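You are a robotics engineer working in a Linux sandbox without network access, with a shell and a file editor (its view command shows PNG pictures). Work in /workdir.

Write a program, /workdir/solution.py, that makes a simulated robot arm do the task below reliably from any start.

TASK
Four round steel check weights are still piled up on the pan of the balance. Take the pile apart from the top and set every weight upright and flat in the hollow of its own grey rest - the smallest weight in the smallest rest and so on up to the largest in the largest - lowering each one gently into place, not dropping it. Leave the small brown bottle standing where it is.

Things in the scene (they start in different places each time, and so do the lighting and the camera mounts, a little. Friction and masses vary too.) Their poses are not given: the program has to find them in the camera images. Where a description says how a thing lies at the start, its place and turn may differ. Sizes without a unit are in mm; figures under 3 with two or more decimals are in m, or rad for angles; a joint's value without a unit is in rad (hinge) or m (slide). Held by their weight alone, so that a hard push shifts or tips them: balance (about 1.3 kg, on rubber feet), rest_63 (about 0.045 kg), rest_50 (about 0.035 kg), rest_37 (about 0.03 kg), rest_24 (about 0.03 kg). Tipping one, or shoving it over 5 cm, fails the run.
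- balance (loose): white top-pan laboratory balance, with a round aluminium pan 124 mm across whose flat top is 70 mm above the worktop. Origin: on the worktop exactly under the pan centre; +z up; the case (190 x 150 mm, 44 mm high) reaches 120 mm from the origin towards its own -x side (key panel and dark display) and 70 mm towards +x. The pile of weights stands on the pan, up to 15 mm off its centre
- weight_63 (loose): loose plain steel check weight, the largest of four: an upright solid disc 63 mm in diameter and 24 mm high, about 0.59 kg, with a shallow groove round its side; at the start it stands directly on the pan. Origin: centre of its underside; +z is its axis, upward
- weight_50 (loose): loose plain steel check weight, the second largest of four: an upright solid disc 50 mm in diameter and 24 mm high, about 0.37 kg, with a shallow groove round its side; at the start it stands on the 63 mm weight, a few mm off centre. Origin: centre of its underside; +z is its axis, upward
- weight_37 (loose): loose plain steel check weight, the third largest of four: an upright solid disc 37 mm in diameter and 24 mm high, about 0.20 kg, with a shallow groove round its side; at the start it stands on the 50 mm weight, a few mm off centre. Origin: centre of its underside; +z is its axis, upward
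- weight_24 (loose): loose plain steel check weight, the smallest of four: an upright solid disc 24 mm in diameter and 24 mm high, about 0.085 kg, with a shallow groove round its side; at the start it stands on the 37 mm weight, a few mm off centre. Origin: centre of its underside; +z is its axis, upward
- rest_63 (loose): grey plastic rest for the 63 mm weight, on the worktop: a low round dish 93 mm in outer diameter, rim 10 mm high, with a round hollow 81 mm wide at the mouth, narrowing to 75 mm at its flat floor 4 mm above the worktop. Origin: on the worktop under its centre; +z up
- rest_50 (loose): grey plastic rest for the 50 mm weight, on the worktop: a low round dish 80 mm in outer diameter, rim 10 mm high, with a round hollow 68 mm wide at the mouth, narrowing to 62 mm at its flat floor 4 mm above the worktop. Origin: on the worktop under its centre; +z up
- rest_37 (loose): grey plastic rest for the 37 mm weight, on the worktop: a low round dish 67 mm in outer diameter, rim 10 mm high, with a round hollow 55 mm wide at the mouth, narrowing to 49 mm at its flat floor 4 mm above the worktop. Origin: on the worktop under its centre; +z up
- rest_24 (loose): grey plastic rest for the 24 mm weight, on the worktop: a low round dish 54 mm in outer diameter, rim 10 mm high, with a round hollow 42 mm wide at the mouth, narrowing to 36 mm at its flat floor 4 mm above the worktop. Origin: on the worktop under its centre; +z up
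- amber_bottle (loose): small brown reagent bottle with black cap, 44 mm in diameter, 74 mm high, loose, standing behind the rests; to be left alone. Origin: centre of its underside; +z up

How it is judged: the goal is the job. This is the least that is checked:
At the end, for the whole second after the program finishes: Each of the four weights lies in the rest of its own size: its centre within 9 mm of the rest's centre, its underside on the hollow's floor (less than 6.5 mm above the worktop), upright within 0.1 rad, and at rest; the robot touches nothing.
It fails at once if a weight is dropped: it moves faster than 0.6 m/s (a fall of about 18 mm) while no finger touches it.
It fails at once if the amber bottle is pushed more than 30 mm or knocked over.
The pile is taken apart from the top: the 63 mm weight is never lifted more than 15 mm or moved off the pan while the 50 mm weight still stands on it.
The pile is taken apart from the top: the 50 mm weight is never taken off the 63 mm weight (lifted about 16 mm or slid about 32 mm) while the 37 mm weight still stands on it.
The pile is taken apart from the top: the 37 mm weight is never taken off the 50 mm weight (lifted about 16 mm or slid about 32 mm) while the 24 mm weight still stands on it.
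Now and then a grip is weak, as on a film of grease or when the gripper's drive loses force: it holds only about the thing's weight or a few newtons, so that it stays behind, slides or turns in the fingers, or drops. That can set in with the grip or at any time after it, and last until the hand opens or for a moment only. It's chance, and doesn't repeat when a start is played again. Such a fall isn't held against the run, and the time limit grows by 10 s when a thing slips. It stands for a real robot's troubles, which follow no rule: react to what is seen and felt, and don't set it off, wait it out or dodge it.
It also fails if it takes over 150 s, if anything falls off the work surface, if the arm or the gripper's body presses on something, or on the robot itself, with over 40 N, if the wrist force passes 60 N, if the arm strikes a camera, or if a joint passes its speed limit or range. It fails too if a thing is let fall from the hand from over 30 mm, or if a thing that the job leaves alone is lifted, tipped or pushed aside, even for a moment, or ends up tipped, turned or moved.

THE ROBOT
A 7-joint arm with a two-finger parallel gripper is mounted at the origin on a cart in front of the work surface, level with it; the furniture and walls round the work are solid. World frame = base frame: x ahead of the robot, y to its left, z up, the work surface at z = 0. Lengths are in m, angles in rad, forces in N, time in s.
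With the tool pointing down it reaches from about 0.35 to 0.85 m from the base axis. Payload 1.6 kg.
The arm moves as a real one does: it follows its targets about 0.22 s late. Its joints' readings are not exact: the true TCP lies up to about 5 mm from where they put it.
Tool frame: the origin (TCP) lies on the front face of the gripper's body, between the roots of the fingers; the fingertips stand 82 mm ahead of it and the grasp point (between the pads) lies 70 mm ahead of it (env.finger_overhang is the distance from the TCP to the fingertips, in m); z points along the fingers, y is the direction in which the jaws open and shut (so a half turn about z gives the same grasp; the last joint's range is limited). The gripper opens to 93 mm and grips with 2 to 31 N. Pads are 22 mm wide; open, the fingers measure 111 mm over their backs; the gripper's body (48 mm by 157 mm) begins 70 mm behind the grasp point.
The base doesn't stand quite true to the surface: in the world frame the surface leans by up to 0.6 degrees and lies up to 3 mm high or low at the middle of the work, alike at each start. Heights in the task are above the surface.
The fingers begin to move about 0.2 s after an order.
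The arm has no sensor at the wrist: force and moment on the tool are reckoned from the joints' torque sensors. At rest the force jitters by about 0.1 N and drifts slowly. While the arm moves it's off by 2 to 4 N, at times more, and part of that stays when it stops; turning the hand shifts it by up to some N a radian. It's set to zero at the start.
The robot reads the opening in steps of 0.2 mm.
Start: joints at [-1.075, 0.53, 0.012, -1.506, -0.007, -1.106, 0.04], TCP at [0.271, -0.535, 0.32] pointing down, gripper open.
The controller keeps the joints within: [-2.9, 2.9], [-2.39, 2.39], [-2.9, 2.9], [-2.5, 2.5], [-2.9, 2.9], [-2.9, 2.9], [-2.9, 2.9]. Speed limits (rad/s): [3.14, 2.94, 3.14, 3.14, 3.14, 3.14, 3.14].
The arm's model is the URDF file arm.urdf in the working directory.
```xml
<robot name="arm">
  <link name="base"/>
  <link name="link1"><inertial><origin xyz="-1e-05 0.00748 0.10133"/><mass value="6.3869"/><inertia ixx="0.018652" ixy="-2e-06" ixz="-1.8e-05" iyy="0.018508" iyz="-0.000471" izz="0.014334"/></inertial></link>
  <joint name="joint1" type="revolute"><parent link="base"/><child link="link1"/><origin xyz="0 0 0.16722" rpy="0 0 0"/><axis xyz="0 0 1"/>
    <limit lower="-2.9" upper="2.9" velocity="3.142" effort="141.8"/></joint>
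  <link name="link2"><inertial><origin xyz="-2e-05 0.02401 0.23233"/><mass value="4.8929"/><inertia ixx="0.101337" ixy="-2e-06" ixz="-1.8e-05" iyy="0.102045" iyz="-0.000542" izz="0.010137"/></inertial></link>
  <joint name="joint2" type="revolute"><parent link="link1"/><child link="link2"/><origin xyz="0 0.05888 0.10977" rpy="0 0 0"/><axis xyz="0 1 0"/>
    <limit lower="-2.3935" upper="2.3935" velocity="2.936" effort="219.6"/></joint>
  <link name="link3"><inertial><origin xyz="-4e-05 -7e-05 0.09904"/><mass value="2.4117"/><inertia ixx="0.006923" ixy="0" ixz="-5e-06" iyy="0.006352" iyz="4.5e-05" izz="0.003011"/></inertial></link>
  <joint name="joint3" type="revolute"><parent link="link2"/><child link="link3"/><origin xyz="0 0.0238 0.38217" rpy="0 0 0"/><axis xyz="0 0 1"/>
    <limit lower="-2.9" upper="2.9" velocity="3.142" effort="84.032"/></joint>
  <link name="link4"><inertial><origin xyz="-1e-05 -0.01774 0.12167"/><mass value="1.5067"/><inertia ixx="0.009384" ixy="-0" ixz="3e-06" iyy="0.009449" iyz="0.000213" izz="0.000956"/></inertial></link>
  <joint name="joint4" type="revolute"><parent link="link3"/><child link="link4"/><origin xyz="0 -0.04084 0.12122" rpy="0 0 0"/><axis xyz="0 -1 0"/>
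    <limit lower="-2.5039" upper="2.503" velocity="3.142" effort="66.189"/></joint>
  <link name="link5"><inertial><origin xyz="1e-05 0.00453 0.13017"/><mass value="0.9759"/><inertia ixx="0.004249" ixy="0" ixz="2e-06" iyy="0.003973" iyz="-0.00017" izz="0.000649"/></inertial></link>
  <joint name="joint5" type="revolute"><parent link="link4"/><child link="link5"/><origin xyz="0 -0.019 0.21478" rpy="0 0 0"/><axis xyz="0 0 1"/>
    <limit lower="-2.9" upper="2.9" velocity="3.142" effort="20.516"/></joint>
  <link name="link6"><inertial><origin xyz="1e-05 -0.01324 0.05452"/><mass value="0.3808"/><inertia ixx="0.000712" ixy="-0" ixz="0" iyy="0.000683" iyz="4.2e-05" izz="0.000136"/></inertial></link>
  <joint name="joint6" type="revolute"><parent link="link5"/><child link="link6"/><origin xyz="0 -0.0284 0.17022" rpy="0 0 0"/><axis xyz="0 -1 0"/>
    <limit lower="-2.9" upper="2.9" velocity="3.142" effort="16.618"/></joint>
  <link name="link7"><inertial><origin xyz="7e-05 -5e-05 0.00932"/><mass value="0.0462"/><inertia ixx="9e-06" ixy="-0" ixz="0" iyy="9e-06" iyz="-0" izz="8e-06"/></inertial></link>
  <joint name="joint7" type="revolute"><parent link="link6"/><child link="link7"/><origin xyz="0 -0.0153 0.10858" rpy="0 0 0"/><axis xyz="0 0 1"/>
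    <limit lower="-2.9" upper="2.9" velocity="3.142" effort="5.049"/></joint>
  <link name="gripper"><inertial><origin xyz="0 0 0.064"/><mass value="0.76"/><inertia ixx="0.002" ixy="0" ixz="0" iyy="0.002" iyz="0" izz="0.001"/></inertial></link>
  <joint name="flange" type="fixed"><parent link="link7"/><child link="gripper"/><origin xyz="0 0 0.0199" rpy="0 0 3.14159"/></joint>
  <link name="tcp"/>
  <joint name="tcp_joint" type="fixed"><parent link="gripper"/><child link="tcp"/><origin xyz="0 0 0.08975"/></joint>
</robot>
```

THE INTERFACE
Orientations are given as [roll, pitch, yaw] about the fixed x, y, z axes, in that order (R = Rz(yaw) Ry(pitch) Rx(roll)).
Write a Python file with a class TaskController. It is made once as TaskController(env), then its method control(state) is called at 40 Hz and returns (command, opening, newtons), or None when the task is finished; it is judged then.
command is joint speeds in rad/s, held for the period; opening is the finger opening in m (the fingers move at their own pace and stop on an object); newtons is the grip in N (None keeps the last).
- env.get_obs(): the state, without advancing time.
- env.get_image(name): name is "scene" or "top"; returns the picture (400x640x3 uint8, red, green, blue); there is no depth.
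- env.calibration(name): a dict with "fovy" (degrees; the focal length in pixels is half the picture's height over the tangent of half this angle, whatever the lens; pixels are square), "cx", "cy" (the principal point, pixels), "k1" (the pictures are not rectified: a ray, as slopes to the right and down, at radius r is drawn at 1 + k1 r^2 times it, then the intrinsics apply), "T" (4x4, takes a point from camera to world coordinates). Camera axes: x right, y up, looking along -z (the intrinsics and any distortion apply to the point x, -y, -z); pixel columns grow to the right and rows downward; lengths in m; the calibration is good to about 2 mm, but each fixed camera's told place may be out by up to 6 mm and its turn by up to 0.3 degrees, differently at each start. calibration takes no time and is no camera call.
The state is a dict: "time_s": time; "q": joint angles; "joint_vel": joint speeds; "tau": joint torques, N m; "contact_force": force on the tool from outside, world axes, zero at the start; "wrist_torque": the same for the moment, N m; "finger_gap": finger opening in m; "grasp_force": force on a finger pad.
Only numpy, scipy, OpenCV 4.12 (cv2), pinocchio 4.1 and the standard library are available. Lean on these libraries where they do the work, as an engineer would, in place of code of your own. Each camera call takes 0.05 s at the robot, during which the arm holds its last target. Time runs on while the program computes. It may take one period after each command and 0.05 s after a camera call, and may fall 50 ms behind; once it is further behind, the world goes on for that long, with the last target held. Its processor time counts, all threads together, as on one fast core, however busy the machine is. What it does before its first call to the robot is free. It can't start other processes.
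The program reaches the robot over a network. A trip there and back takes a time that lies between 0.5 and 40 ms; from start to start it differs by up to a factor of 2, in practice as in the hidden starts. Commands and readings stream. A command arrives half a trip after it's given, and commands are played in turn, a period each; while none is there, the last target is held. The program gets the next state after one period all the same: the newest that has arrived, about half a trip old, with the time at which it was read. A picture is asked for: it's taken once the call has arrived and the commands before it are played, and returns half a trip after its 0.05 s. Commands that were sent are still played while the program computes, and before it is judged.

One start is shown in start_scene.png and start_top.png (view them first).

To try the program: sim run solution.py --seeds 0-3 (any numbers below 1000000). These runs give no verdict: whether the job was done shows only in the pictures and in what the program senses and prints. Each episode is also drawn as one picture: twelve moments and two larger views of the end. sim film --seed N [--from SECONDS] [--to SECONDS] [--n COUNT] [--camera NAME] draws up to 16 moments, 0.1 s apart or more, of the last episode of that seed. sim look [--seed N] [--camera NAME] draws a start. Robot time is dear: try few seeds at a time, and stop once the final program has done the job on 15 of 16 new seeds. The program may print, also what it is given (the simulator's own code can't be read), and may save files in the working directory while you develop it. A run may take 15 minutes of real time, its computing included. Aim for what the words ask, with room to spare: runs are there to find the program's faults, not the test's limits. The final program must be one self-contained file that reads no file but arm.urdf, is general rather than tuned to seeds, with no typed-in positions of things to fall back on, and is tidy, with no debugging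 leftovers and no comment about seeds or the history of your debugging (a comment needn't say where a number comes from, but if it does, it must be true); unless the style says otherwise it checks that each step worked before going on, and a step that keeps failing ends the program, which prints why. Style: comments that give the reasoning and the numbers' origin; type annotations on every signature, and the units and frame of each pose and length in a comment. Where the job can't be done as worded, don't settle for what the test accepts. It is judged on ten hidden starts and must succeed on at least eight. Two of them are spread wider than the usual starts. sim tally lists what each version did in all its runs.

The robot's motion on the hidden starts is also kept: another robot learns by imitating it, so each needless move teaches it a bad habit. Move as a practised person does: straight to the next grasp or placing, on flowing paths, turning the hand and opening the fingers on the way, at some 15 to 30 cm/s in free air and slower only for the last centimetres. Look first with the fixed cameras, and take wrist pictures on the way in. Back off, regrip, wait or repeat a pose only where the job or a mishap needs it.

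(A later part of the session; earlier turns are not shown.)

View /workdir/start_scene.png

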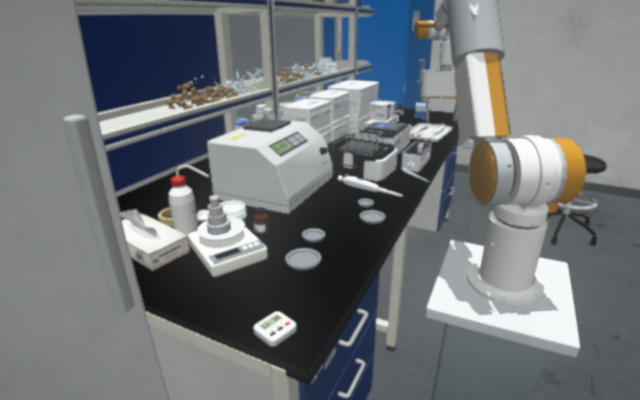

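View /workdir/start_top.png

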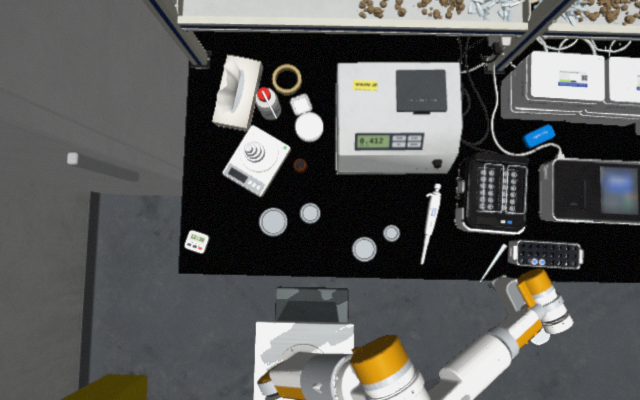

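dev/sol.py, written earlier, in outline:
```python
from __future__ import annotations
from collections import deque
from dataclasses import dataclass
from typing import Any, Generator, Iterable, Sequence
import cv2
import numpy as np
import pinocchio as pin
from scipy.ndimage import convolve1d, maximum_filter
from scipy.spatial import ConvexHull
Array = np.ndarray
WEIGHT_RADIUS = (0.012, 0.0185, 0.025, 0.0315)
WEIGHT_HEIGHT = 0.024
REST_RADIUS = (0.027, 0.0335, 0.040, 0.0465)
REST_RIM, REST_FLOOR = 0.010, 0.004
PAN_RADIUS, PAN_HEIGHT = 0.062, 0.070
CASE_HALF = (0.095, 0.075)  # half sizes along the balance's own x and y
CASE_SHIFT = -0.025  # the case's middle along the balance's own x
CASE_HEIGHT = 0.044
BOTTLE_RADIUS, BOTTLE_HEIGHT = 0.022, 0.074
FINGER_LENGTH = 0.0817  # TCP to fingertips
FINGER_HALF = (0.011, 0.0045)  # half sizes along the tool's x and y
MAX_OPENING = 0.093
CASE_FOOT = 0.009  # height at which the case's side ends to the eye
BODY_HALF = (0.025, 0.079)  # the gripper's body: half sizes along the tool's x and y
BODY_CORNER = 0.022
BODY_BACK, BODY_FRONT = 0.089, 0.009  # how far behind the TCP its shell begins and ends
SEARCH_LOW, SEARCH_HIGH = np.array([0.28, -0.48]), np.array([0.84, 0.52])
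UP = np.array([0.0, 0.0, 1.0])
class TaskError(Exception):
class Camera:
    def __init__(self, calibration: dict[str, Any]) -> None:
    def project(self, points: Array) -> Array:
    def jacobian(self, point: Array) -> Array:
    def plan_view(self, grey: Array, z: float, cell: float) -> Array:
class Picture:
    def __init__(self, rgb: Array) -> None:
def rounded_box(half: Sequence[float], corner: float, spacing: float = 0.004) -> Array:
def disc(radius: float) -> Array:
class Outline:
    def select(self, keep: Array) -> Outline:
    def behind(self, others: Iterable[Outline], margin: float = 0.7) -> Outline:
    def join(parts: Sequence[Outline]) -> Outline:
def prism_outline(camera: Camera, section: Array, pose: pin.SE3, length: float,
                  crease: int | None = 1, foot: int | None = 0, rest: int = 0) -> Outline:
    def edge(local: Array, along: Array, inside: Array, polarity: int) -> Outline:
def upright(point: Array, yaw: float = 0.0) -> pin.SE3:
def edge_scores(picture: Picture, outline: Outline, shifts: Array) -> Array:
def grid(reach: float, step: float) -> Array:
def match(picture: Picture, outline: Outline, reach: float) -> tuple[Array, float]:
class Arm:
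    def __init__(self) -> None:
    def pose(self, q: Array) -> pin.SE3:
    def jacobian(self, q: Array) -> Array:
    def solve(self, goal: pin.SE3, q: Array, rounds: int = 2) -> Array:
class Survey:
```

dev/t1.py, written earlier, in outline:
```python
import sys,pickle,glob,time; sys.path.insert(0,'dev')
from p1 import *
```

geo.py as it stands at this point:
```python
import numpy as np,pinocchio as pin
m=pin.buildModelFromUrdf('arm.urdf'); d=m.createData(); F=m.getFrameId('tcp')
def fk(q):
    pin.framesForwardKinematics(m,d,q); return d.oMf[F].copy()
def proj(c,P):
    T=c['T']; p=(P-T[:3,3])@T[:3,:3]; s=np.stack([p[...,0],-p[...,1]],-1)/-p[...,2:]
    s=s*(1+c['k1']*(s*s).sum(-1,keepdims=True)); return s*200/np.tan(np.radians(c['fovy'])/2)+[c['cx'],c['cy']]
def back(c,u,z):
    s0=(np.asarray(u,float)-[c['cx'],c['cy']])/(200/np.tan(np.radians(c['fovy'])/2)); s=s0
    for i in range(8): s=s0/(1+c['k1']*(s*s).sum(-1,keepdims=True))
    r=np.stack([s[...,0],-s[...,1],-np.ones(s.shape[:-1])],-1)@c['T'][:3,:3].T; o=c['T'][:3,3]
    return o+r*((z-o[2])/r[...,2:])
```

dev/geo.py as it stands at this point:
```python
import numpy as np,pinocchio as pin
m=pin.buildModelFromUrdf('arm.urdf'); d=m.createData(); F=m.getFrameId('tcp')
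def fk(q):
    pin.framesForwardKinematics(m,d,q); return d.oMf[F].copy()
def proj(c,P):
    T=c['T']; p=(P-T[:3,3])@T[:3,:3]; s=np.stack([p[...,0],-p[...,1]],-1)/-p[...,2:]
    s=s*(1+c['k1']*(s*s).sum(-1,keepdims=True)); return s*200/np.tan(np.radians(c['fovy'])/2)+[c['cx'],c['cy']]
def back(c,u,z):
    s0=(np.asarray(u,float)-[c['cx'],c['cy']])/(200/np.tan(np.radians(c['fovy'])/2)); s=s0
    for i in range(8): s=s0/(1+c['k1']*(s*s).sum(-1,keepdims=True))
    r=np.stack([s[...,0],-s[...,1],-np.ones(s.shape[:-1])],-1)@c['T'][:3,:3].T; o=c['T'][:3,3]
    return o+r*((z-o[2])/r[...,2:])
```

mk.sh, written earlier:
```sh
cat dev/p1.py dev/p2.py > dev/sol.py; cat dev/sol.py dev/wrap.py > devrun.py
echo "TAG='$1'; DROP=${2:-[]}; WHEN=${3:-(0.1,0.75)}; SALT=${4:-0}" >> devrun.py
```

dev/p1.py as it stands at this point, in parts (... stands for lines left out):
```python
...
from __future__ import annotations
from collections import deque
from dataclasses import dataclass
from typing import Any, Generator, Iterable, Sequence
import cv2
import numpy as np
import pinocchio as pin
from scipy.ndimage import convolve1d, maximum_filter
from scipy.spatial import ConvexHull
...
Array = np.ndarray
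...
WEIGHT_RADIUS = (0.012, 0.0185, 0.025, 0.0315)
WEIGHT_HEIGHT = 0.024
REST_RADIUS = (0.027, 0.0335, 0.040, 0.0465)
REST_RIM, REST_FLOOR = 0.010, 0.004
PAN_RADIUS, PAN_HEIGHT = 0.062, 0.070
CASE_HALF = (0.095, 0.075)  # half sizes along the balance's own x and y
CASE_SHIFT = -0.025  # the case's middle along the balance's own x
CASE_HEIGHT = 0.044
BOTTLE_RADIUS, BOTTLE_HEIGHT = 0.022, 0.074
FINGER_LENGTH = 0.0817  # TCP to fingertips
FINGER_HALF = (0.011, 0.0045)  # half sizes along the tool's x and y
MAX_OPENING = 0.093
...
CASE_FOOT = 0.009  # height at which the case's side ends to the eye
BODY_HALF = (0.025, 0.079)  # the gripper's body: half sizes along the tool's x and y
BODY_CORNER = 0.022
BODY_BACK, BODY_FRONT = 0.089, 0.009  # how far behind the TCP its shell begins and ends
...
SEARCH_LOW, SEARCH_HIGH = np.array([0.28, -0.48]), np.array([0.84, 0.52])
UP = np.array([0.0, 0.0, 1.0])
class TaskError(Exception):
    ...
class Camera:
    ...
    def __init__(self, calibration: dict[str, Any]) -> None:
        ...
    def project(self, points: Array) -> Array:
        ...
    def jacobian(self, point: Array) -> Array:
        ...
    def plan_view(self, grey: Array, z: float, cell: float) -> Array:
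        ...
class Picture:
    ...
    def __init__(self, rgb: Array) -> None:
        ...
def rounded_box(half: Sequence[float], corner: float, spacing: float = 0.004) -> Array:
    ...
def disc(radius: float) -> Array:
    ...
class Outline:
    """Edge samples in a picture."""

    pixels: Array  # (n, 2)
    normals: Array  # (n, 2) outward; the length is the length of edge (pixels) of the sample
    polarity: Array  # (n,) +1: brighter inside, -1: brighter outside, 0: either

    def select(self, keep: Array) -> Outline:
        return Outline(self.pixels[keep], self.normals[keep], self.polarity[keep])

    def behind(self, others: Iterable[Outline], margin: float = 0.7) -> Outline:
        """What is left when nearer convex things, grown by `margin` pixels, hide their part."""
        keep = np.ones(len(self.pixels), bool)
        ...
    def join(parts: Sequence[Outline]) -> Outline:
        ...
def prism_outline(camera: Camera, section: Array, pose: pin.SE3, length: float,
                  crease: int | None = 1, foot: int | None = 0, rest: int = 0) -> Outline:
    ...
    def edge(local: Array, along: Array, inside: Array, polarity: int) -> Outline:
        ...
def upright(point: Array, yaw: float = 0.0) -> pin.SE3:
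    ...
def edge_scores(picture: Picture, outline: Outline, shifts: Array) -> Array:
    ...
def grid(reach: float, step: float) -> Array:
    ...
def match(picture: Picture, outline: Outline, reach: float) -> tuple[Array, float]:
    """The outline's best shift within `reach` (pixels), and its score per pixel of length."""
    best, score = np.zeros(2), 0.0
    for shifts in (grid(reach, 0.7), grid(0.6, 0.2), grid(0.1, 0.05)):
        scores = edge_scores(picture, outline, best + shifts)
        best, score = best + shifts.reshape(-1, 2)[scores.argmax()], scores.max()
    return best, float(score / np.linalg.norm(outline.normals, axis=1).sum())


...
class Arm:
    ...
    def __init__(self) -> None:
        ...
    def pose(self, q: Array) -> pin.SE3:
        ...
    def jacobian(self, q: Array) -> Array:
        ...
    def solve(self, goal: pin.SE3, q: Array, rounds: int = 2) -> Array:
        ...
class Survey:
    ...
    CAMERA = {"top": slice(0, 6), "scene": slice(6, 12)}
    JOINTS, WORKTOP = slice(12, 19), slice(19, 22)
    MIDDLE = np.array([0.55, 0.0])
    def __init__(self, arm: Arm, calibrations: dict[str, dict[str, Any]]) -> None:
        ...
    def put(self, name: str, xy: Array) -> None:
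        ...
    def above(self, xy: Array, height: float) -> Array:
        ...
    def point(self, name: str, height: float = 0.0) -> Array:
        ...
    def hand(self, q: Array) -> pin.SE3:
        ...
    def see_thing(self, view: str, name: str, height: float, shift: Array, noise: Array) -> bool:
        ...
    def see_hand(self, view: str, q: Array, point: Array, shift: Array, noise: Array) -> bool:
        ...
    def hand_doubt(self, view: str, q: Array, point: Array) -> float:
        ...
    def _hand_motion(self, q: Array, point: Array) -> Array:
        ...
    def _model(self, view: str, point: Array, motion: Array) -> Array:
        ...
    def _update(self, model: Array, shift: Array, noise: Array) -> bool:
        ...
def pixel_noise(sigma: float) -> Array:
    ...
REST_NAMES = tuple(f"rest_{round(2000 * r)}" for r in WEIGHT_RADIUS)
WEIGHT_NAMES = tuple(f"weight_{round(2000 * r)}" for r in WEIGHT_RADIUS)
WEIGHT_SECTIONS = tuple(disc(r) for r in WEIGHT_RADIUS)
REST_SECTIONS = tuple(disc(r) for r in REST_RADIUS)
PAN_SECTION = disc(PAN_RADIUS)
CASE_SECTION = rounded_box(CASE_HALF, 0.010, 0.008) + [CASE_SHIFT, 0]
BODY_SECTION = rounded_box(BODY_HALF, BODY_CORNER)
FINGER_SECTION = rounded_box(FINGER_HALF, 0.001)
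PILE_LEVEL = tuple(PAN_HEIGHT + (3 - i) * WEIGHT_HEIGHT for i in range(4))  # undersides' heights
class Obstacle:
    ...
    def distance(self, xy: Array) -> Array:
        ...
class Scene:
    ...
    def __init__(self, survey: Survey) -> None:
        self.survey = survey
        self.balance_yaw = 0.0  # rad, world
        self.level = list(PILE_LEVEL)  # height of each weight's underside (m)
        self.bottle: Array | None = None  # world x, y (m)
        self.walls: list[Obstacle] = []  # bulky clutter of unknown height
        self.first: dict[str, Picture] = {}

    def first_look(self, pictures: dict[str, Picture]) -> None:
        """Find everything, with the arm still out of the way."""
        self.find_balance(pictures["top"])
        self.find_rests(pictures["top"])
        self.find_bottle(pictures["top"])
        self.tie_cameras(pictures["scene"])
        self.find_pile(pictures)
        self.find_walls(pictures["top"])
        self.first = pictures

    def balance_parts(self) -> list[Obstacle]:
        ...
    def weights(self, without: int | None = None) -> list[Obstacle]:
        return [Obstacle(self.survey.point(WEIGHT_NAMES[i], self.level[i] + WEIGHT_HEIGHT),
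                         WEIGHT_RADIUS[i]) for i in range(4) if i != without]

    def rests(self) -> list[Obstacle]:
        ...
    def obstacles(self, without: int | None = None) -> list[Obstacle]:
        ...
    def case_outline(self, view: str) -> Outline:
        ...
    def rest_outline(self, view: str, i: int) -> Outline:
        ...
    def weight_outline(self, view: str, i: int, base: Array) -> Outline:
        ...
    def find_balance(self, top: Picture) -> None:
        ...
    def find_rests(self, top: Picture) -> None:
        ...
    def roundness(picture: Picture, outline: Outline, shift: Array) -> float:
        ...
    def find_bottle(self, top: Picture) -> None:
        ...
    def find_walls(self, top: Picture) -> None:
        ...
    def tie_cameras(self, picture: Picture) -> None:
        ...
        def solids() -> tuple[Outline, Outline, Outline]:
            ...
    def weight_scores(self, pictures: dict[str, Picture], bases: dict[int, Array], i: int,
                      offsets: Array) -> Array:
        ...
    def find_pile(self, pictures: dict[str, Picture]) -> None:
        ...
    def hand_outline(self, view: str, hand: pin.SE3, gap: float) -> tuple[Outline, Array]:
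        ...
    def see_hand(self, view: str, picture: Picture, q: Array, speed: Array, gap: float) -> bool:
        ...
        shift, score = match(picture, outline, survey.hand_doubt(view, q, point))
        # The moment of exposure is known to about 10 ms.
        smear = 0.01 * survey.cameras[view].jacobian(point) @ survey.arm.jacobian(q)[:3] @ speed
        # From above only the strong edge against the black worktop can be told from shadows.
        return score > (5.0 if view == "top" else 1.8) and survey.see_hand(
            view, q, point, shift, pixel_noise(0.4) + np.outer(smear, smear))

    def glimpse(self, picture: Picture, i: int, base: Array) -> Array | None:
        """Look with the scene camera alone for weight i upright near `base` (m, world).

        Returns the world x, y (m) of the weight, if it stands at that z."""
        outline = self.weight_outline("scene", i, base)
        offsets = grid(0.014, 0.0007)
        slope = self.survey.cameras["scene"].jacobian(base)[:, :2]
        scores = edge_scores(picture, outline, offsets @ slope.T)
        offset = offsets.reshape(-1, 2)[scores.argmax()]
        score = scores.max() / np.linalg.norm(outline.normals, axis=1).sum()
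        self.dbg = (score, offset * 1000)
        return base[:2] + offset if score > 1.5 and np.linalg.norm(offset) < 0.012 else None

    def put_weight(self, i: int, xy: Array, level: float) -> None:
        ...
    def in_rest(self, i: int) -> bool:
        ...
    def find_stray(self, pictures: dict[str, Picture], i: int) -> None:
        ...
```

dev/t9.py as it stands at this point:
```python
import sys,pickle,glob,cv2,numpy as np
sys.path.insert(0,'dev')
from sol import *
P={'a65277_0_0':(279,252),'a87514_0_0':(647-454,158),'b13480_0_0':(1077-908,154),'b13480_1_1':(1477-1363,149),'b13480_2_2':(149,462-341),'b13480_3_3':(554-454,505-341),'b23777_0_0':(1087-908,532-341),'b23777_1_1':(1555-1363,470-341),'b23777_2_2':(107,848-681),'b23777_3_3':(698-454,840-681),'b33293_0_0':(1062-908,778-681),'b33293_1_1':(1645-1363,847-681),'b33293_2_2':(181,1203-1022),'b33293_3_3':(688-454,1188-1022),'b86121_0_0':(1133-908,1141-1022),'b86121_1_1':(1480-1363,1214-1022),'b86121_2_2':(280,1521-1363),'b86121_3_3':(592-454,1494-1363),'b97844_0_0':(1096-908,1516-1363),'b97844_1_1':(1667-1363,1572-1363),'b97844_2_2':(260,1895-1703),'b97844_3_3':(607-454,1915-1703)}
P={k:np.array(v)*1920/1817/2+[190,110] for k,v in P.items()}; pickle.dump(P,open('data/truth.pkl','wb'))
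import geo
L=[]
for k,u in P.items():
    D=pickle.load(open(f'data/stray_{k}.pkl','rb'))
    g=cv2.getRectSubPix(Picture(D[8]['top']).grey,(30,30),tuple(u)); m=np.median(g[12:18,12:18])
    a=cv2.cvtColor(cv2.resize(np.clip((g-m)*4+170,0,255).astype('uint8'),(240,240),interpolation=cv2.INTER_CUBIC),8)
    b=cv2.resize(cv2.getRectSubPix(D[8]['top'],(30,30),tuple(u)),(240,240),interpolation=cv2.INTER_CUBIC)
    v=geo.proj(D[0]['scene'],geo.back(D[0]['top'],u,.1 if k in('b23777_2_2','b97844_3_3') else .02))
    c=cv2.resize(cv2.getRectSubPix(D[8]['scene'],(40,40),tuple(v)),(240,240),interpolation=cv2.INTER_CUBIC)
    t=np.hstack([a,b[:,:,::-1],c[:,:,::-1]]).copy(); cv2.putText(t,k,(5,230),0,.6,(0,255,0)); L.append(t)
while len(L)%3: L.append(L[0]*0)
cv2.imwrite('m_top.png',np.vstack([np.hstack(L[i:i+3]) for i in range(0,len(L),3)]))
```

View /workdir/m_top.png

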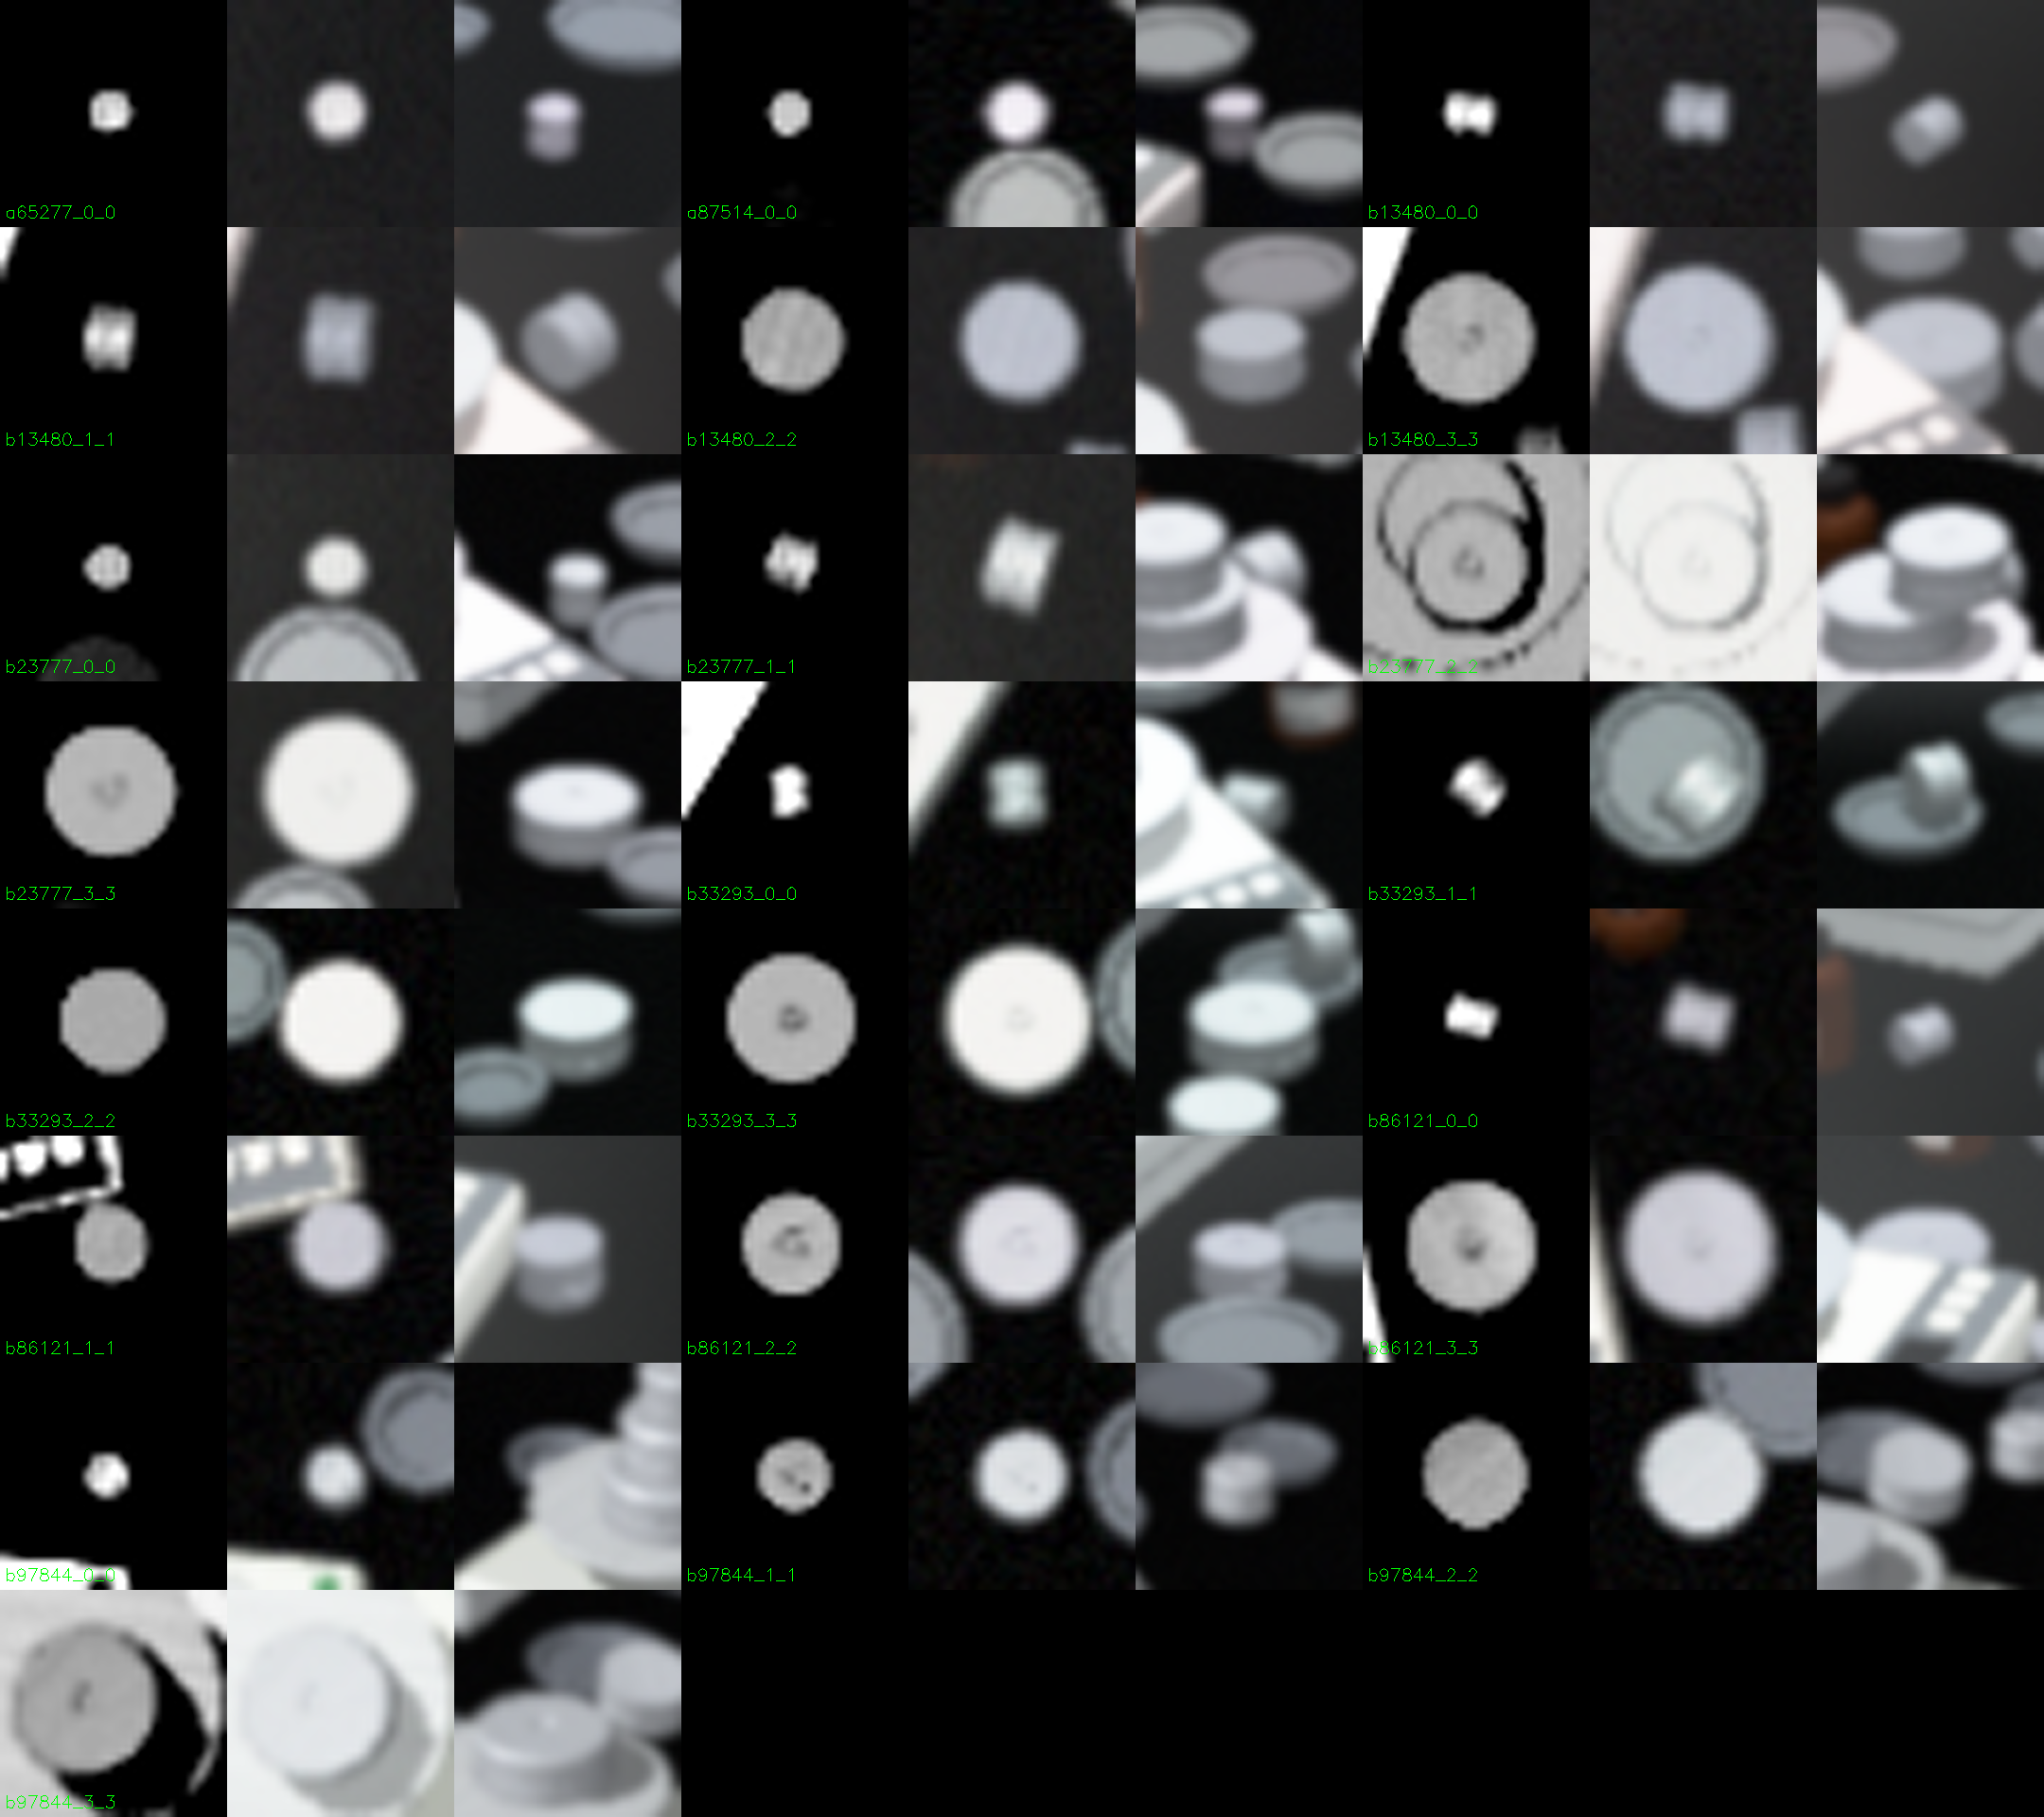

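```bash
cd /workdir; python3 - <<'E'
s=open('dev/p1.py').read()
s=s[:s.index('    def glimpse')]+'''    def put_weight(self, i: int, xy: Array, level: float, axis: float | None = None) -> None:
        """Note that weight i is at world x, y (m) on a support of height `level` (m)."""
        self.survey.put(WEIGHT_NAMES[i], xy)
        self.level[i], self.axis[i] = level, axis

    def in_rest(self, i: int) -> bool:
        """Whether weight i was last found upright within the 6 mm of play on its rest's floor."""
        offset = self.survey.point(WEIGHT_NAMES[i]) - self.survey.point(REST_NAMES[i])
        return (self.level[i] == REST_FLOOR and self.axis[i] is None
                and bool(np.linalg.norm(offset) < 0.0055))

    # --- after a mishap
    def glimpse(self, picture: Picture, i: int, base: Array) -> Array | None:
        """Look with the scene camera alone for weight i upright near `base` (m, world).

        Returns the world x, y (m) of the weight, if it stands at that z within 12 mm."""
        outline = self.weight_outline("scene", i, base)
        offsets = grid(0.014, 0.0007).reshape(-1, 2)
        slope = self.survey.cameras["scene"].jacobian(base)[:, :2]
        scores = edge_scores(picture, outline, offsets @ slope.T) / outline.length()
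        offset = offsets[scores.argmax()]
        self.dbg = (scores.max(), offset * 1000)
        return base[:2] + offset if scores.max() > 1.8 and np.linalg.norm(offset) < 0.012 else None

    def rim_shades(self, top: Picture, i: int, shifts: Array) -> Array:
        """Grey levels on rings across the rim of rest i, for each shift (pixels)."""
        ring = REST_SECTIONS[i] / REST_RADIUS[i]
        rings = np.vstack([(REST_RADIUS[i] + step) * ring for step in (-0.008, -0.003, 0.004)])
        points = self.survey.point(REST_NAMES[i], REST_RIM) + np.insert(rings, 2, 0, 1)
        at = shifts[:, None] + self.survey.cameras["top"].project(points)
        return cv2.remap(top.grey, at.astype(np.float32), None, cv2.INTER_LINEAR)

    def follow_rests(self, top: Picture) -> None:
        """A falling weight may have shoved a rest: find each rim again by its first look."""
        shifts = grid(16, 0.7).reshape(-1, 2)  # pixels; 5 cm
        for i, name in enumerate(REST_NAMES):
            unlike = np.minimum(abs(self.rim_shades(top, i, shifts) - self.rims[i]), 40).mean(1)
            shift = shifts[unlike.argmin()]
            if np.linalg.norm(shift) > 0.5:
                filled = self.in_rest(i)
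                self.survey.put(name, self.survey.point(name)[:2])
                self.survey.see_thing("top", name, REST_RIM, shift, pixel_noise(0.3))
                if filled:
                    self.put_weight(i, self.survey.point(name)[:2], REST_FLOOR)

    def support_heights(self, i: int, xy: Array) -> Array:
        """Height (m) of what would carry weight i at each world x, y (m); NaN where it can't be."""
        radius = WEIGHT_RADIUS[i]
        heights = np.zeros(len(xy))
        for rest in self.rests():
            heights[rest.distance(xy) < radius - 0.003] = REST_FLOOR  # in it, or leaning on its rim
        solids = list(zip(self.balance_parts(), (CASE_HEIGHT, PAN_HEIGHT)))
        solids += zip(self.weights(i), [self.level[j] + WEIGHT_HEIGHT for j in range(4) if j != i])
        for solid, height in sorted(solids, key=lambda pair: pair[1]):
            distance = solid.distance(xy)
            heights[distance < min(radius, WEIGHT_HEIGHT / 2) - 0.004] = np.nan
            if height >= CASE_HEIGHT:  # it does not stay on a smaller weight in a rest
                heights[distance < 0] = height
        return heights

    def stray_scores(self, pictures: dict[str, Picture], i: int, xy: Array, level: float,
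                     axis: float | None) -> Array:
        """How well both pictures show weight i at each of some nearby world x, y (m).

        It is upright, or lies with its axis at the world yaw `axis` (rad)."""
        base = self.survey.above(xy.mean(0), level)
        pose = upright(base)
        if axis is not None:
            pose = (upright(base + WEIGHT_RADIUS[i] * UP, axis)
                    * pin.SE3(pin.rpy.rpyToMatrix(0.0, np.pi / 2, 0.0), np.array([-WEIGHT_HEIGHT / 2, 0, 0])))
        scores = []
        for view in ("top", "scene"):
            camera = self.survey.cameras[view]
            outline = prism_outline(camera, WEIGHT_SECTIONS[i], pose, WEIGHT_HEIGHT,
                                    crease=1 if axis is None else 0)
            whole = outline.length()
            if view == "scene" and level < CASE_HEIGHT:
                balance = self.survey.point("balance")
                if np.linalg.norm(base - camera.origin) > np.linalg.norm(balance - camera.origin):
                    outline = outline.behind(self.balance_outlines(i))
            if outline.length() < 0.35 * whole:  # hidden: the side view scores about half as much
                scores.append(0.5 * scores[0])
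                continue
            shifts = (xy - base[:2]) @ camera.jacobian(base)[:, :2].T
            scores.append(edge_scores(pictures[view], outline, shifts) / outline.length())
        # The geometric mean asks both views to agree, which flat things such as rests do not.
        return np.sqrt(np.maximum(scores, 0).prod(0))

    def balance_outlines(self, i: int) -> list[Outline]:
        """The case, the pan and the weights under weight i, as the scene camera sees them."""
        pan = upright(self.survey.point("balance", PAN_HEIGHT - 0.003))
        pile = [self.weight_outline("scene", j, self.survey.point(WEIGHT_NAMES[j], self.level[j]))
                for j in range(i + 1, 4)]
        return [self.case_outline("scene"),
                prism_outline(self.survey.cameras["scene"], PAN_SECTION, pan, 0.003, foot=None), *pile]

    def find_stray(self, pictures: dict[str, Picture], i: int) -> None:
        """Find weight i anywhere, in pictures taken with the arm where it was for the first look."""
        survey = self.survey
        self.follow_rests(pictures["top"])
        cell = 0.003
        change = cv2.GaussianBlur(abs(pictures["top"].grey - self.first["top"].grey), (0, 0), 1.0)
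        change = cv2.dilate(change, np.ones((5, 5)))
        xy = SEARCH_LOW + cell * np.argwhere(np.ones(((SEARCH_HIGH - SEARCH_LOW) / cell).astype(int)))
        levels = self.support_heights(i, xy)
        xy, levels = xy[~np.isnan(levels)], levels[~np.isnan(levels)]
        pixels = survey.cameras["top"].project(np.c_[xy, levels + WEIGHT_HEIGHT]).round().astype(int)
        pixels = np.clip(pixels, 0, np.array(change.shape[::-1]) - 1)
        # It is where the picture has changed, or still on the pan. Its outline is much the same
        # all over a 3 cm tile of one level.
        keep = (change[pixels[:, 1], pixels[:, 0]] > 15) | (levels >= PAN_HEIGHT)
        xy, levels = xy[keep], levels[keep]
        tiles = np.unique(np.c_[np.floor(xy / 0.03), levels], axis=0, return_inverse=True)[1]
        places = []
        for tile in (tiles == number for number in np.unique(tiles)):
            places.append((xy[tile], float(levels[tile][0])))

        def best(xy: Array, level: float, axis: float | None) -> tuple[float, Array, float, float | None]:
            scores = self.stray_scores(pictures, i, xy, level, axis)
            return float(scores.max()), xy[scores.argmax()], level, axis

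        # Only the two weights about as high as wide stay on their sides.
        axes = [None, *np.radians(np.arange(-90, 90, 15))] if i < 2 else [None]
        rough = sorted((best(*place, axis) for place in places for axis in axes[::3] + axes[1:0]),
                       key=lambda fit: -fit[0])
        offsets = grid(0.004, 0.0007).reshape(-1, 2)
        fits = [best(fit[1] + offsets, fit[2], axis) for fit in rough[:4] for axis in axes]
        score, found, level, axis = max(fits, key=lambda fit: fit[0], default=(0.0, None, 0.0, None))
        self.dbg = (len(places), round(score,2), axis, [round(max([f[0] for f in fits if (f[3] is None) == k],default=0),2) for k in (True,False)], round(max([f[0] for f in rough if np.linalg.norm(f[1]-found)>.02],default=0),2))
        if score < 1.5:
            raise TaskError(f"{WEIGHT_NAMES[i]} was lost and can't be seen")
        if axis is not None:
            _, found, _, axis = max((best(found + offsets / 2, level, axis + turn)
                                     for turn in np.radians(np.arange(-9, 10, 3))), key=lambda fit: fit[0])
        self.put_weight(i, found, level, axis)
        # What is left of the pile may have been nudged too.
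        bases = {j: survey.point(WEIGHT_NAMES[j], self.level[j]) for j in range(i, 4)
                 if self.level[j] >= PAN_HEIGHT}
        offsets = grid(0.005, 0.0005).reshape(-1, 2)
        for j in range(i + 1, 4):
            bases[j][:2] += offsets[self.weight_scores(pictures, bases, j, offsets).argmax()]
            self.put_weight(j, bases[j][:2], self.level[j])
'''
s=s.replace("axes[::3] + axes[1:0]","axes[:1] + axes[1::3]")
s=s.replace('''    def select(self''','''    def length(self) -> float:
        """In pixels."""
        return float(np.linalg.norm(self.normals, axis=1).sum())

    def select(self''')
s=s.replace("float(score / np.linalg.norm(outline.normals, axis=1).sum())","float(score / outline.length())")
s=s.replace('''  # height of each weight's underside (m)
''','''  # height of what each weight stands on (m)
        self.axis: list[float | None] = [None] * 4  # world yaw (rad) of a weight on its side
''')
s=s.replace('''        self.first: dict[str, Picture] = {}
''','''        self.first: dict[str, Picture] = {}  # the first look
        self.rims: list[Array] = []  # the rests' grey levels in it
''')
s=s.replace('''        self.first = pictures
''','''        self.first = pictures
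        self.rims = [self.rim_shades(pictures["top"], i, np.zeros((1, 2))) for i in range(4)]
''')
s=s.replace('''        return [Obstacle(self.survey.point(WEIGHT_NAMES[i], self.level[i] + WEIGHT_HEIGHT),
                         WEIGHT_RADIUS[i]) for i in range(4) if i != without]
''','''        """The weights, but for one."""
        heights = [WEIGHT_HEIGHT if axis is None else 2 * r for axis, r in zip(self.axis, WEIGHT_RADIUS)]
        return [Obstacle(self.survey.point(WEIGHT_NAMES[i], self.level[i] + heights[i]), WEIGHT_RADIUS[i])
                for i in range(4) if i != without]
''')
open('dev/p1.py','w').write(s)
E
sh mk.sh c; cat > dev/t10.py <<'E'
import sys,pickle,glob,time; sys.path.insert(0,'dev')
from sol import *
from t1 import draw
np.set_printoptions(precision=1,suppress=True,linewidth=200)
TR=pickle.load(open('data/truth.pkl','rb')); L=[]
for f in sorted(glob.glob(f'data/stray_{sys.argv[1]}*')):
    cal,st,cov,slots,by,lev,bot,first,now,i=pickle.load(open(f,'rb')); k=f[11:-4]
    sv=Survey(Arm(),cal); sc=Scene(sv); sc.first_look({v:Picture(first[v]) for v in first})
    if k[0]=='b':
      for j in range(i):   # earlier strays were left lying about: tell the scene where
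        import geo; kk=f'{k[:6]}_{j}_{j}'; sc.put_weight(j,geo.back(cal['top'],TR[kk],.02)[:2]+(sv.point('rest_50')[:2]-geo.back(cal['top'],sv.cameras['top'].project(sv.point('rest_50')),0)[:2]),0.0)
    else:
      for j in range(i): sc.put_weight(j,sv.point(REST_NAMES[j])[:2],.004)
    old=np.array([sv.point(n)[:2] for n in REST_NAMES+WEIGHT_NAMES])
    t=time.process_time()
    try: sc.find_stray({v:Picture(now[v]) for v in now},i)
    except TaskError as e: print(e)
    p=sv.point(WEIGHT_NAMES[i],sc.level[i]); new=np.array([sv.point(n)[:2] for n in REST_NAMES+WEIGHT_NAMES]); mv=np.linalg.norm(new-old,axis=1)*1000
    print(k,f'{time.process_time()-t:.2f}s',sc.level[i],sc.dbg,mv[:4],mv[5+i:],sv.cameras['top'].project(p+.02*UP)-TR.get(k,0))
    pose=upright(p) if sc.axis[i] is None else upright(p+WEIGHT_RADIUS[i]*UP,sc.axis[i])*pin.SE3(pin.rpy.rpyToMatrix(0.0,np.pi/2,0.0),np.array([-.012,0,0]))
    t=np.hstack([draw(now[v],[prism_outline(sv.cameras[v],WEIGHT_SECTIONS[i],pose,.024)]+[sc.rest_outline(v,j) for j in range(4)],sv.cameras[v].project(p),25,250) for v in('top','scene')]); cv2.putText(t,k,(5,240),0,.6,(0,255,255)); L.append(t)
while len(L)%4: L.append(L[0]*0)
cv2.imwrite('m_top.png',np.vstack([np.hstack(L[i:i+4]) for i in range(0,len(L),4)]))
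E
OMP_NUM_THREADS=1 python3 dev/t10.py '' | sed 's/np.float64//g'
```

View /workdir/m_top.png

```text
a65277_0_0 1.06s 0.0 (71, 7.23, None, [7.23, 6.0], 3.21) [ 0.6  0.6 39.1  0.6] [0.6 1.1 1.2] [-0.5 -0.3]
a87514_0_0 0.75s 0.0 (53, 7.17, None, [7.17, 5.75], 3.43) [0. 0. 0. 0.] [1. 0. 0.] [-0.7 -0.3]
b13480_0_0 0.57s 0.0 (38, 5.65, (-1.5707963267948966), [4.76, 5.65], 2.75) [0. 0. 0. 0.] [0. 0. 0.] [-0.9 -0.4]
b13480_1_1 0.66s 0.0 (49, 5.1, (1.3089969389957472), [3.57, 5.1], 2.62) [0. 0. 0. 0.] [0.7 0. ] [ 0.2 -0.3]
b13480_2_2 0.18s 0.0 (57, 6.39, None, [6.39, 0], 2.14) [0. 0. 0. 0.] [1.1] [-0.3  0.1]
b13480_3_3 0.16s 0.0 (54, 6.52, None, [6.52, 0], 2.09) [0. 0. 0. 0.] [] [-0.7 -0.3]
b23777_0_0 0.54s 0.0 (36, 7.0, None, [7.0, 5.68], 2.63) [0. 0. 0. 0.] [0.7 0.  0. ] [-0.7 -0.2]
b23777_1_1 0.93s 0.0 (68, 6.42, (1.3089969389957472), [4.24, 6.42], 3.76) [0.1 7.1 2.2 0.1] [1.1 0.1] [ 0.  -0.3]
b23777_2_2 0.19s 0.094 (61, 4.03, None, [4.03, 0], 3.23) [0.1 7.1 2.2 0.1] [0.6] [-1.2  0.2]
b23777_3_3 0.20s 0.0 (69, 7.47, None, [7.47, 0], 2.83) [0.1 5.  2.2 0.1] [] [-0.3 -0.7]
b33293_0_0 0.50s 0.0 (34, 6.17, (0.0), [5.81, 6.17], 2.99) [0. 0. 0. 0.] [0.7 0.  0. ] [-0.8 -0.5]
b33293_1_1 0.59s 0.004 (43, 4.08, (0.7853981633974483), [3.94, 4.08], 4.28) [0. 0. 0. 0.] [0.5 0. ] [ 1.4 -1.4]
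b33293_2_2 0.19s 0.0 (67, 7.83, None, [7.83, 0], 3.63) [33.   0.5  0.5  0.5] [1.4] [-0.  -0.1]
b33293_3_3 0.19s 0.0 (71, 7.57, None, [7.57, 0], 2.82) [33.   0.5  0.5  0.5] [] [-0.5 -0.3]
b86121_0_0 0.67s 0.0 (42, 5.86, (1.3089969389957472), [4.77, 5.86], 3.52) [0. 0. 0. 0.] [1.8 0.  0.5] [-0.5 -0.9]
b86121_1_1 0.52s 0.0 (48, 5.94, None, [5.94, 3.88], 2.92) [0. 0. 0. 0.] [0.  0.5] [-0.1 -0.3]
b86121_2_2 0.21s 0.0 (76, 6.28, None, [6.28, 0], 3.03) [0. 0. 0. 0.] [0.5] [-0.7 -0.5]
b86121_3_3 0.19s 0.0 (72, 7.27, None, [7.27, 0], 2.52) [0. 0. 0. 0.] [] [-0.7 -0.2]
b97844_0_0 0.66s 0.0 (46, 6.11, None, [6.11, 5.79], 3.61) [6.4 0.1 0.1 0.1] [0.9 0.1 0.4] [-0.8 -0.1]
b97844_1_1 0.91s 0.0 (72, 6.94, None, [6.94, 5.06], 3.65) [6.3 2.1 0.2 0.2] [1.6 0.4] [-0.2 -0.1]
b97844_2_2 0.27s 0.004 (94, 6.1, None, [6.1, 0], 2.08) [ 5.8  1.6 27.6  0.7] [0.2] [ 0.  -0.2]
b97844_3_3 0.21s 0.07 (86, 3.26, None, [3.26, 0], 2.07) [ 5.8  1.6 27.6  0.7] [] [-4.1 -0.7]
```

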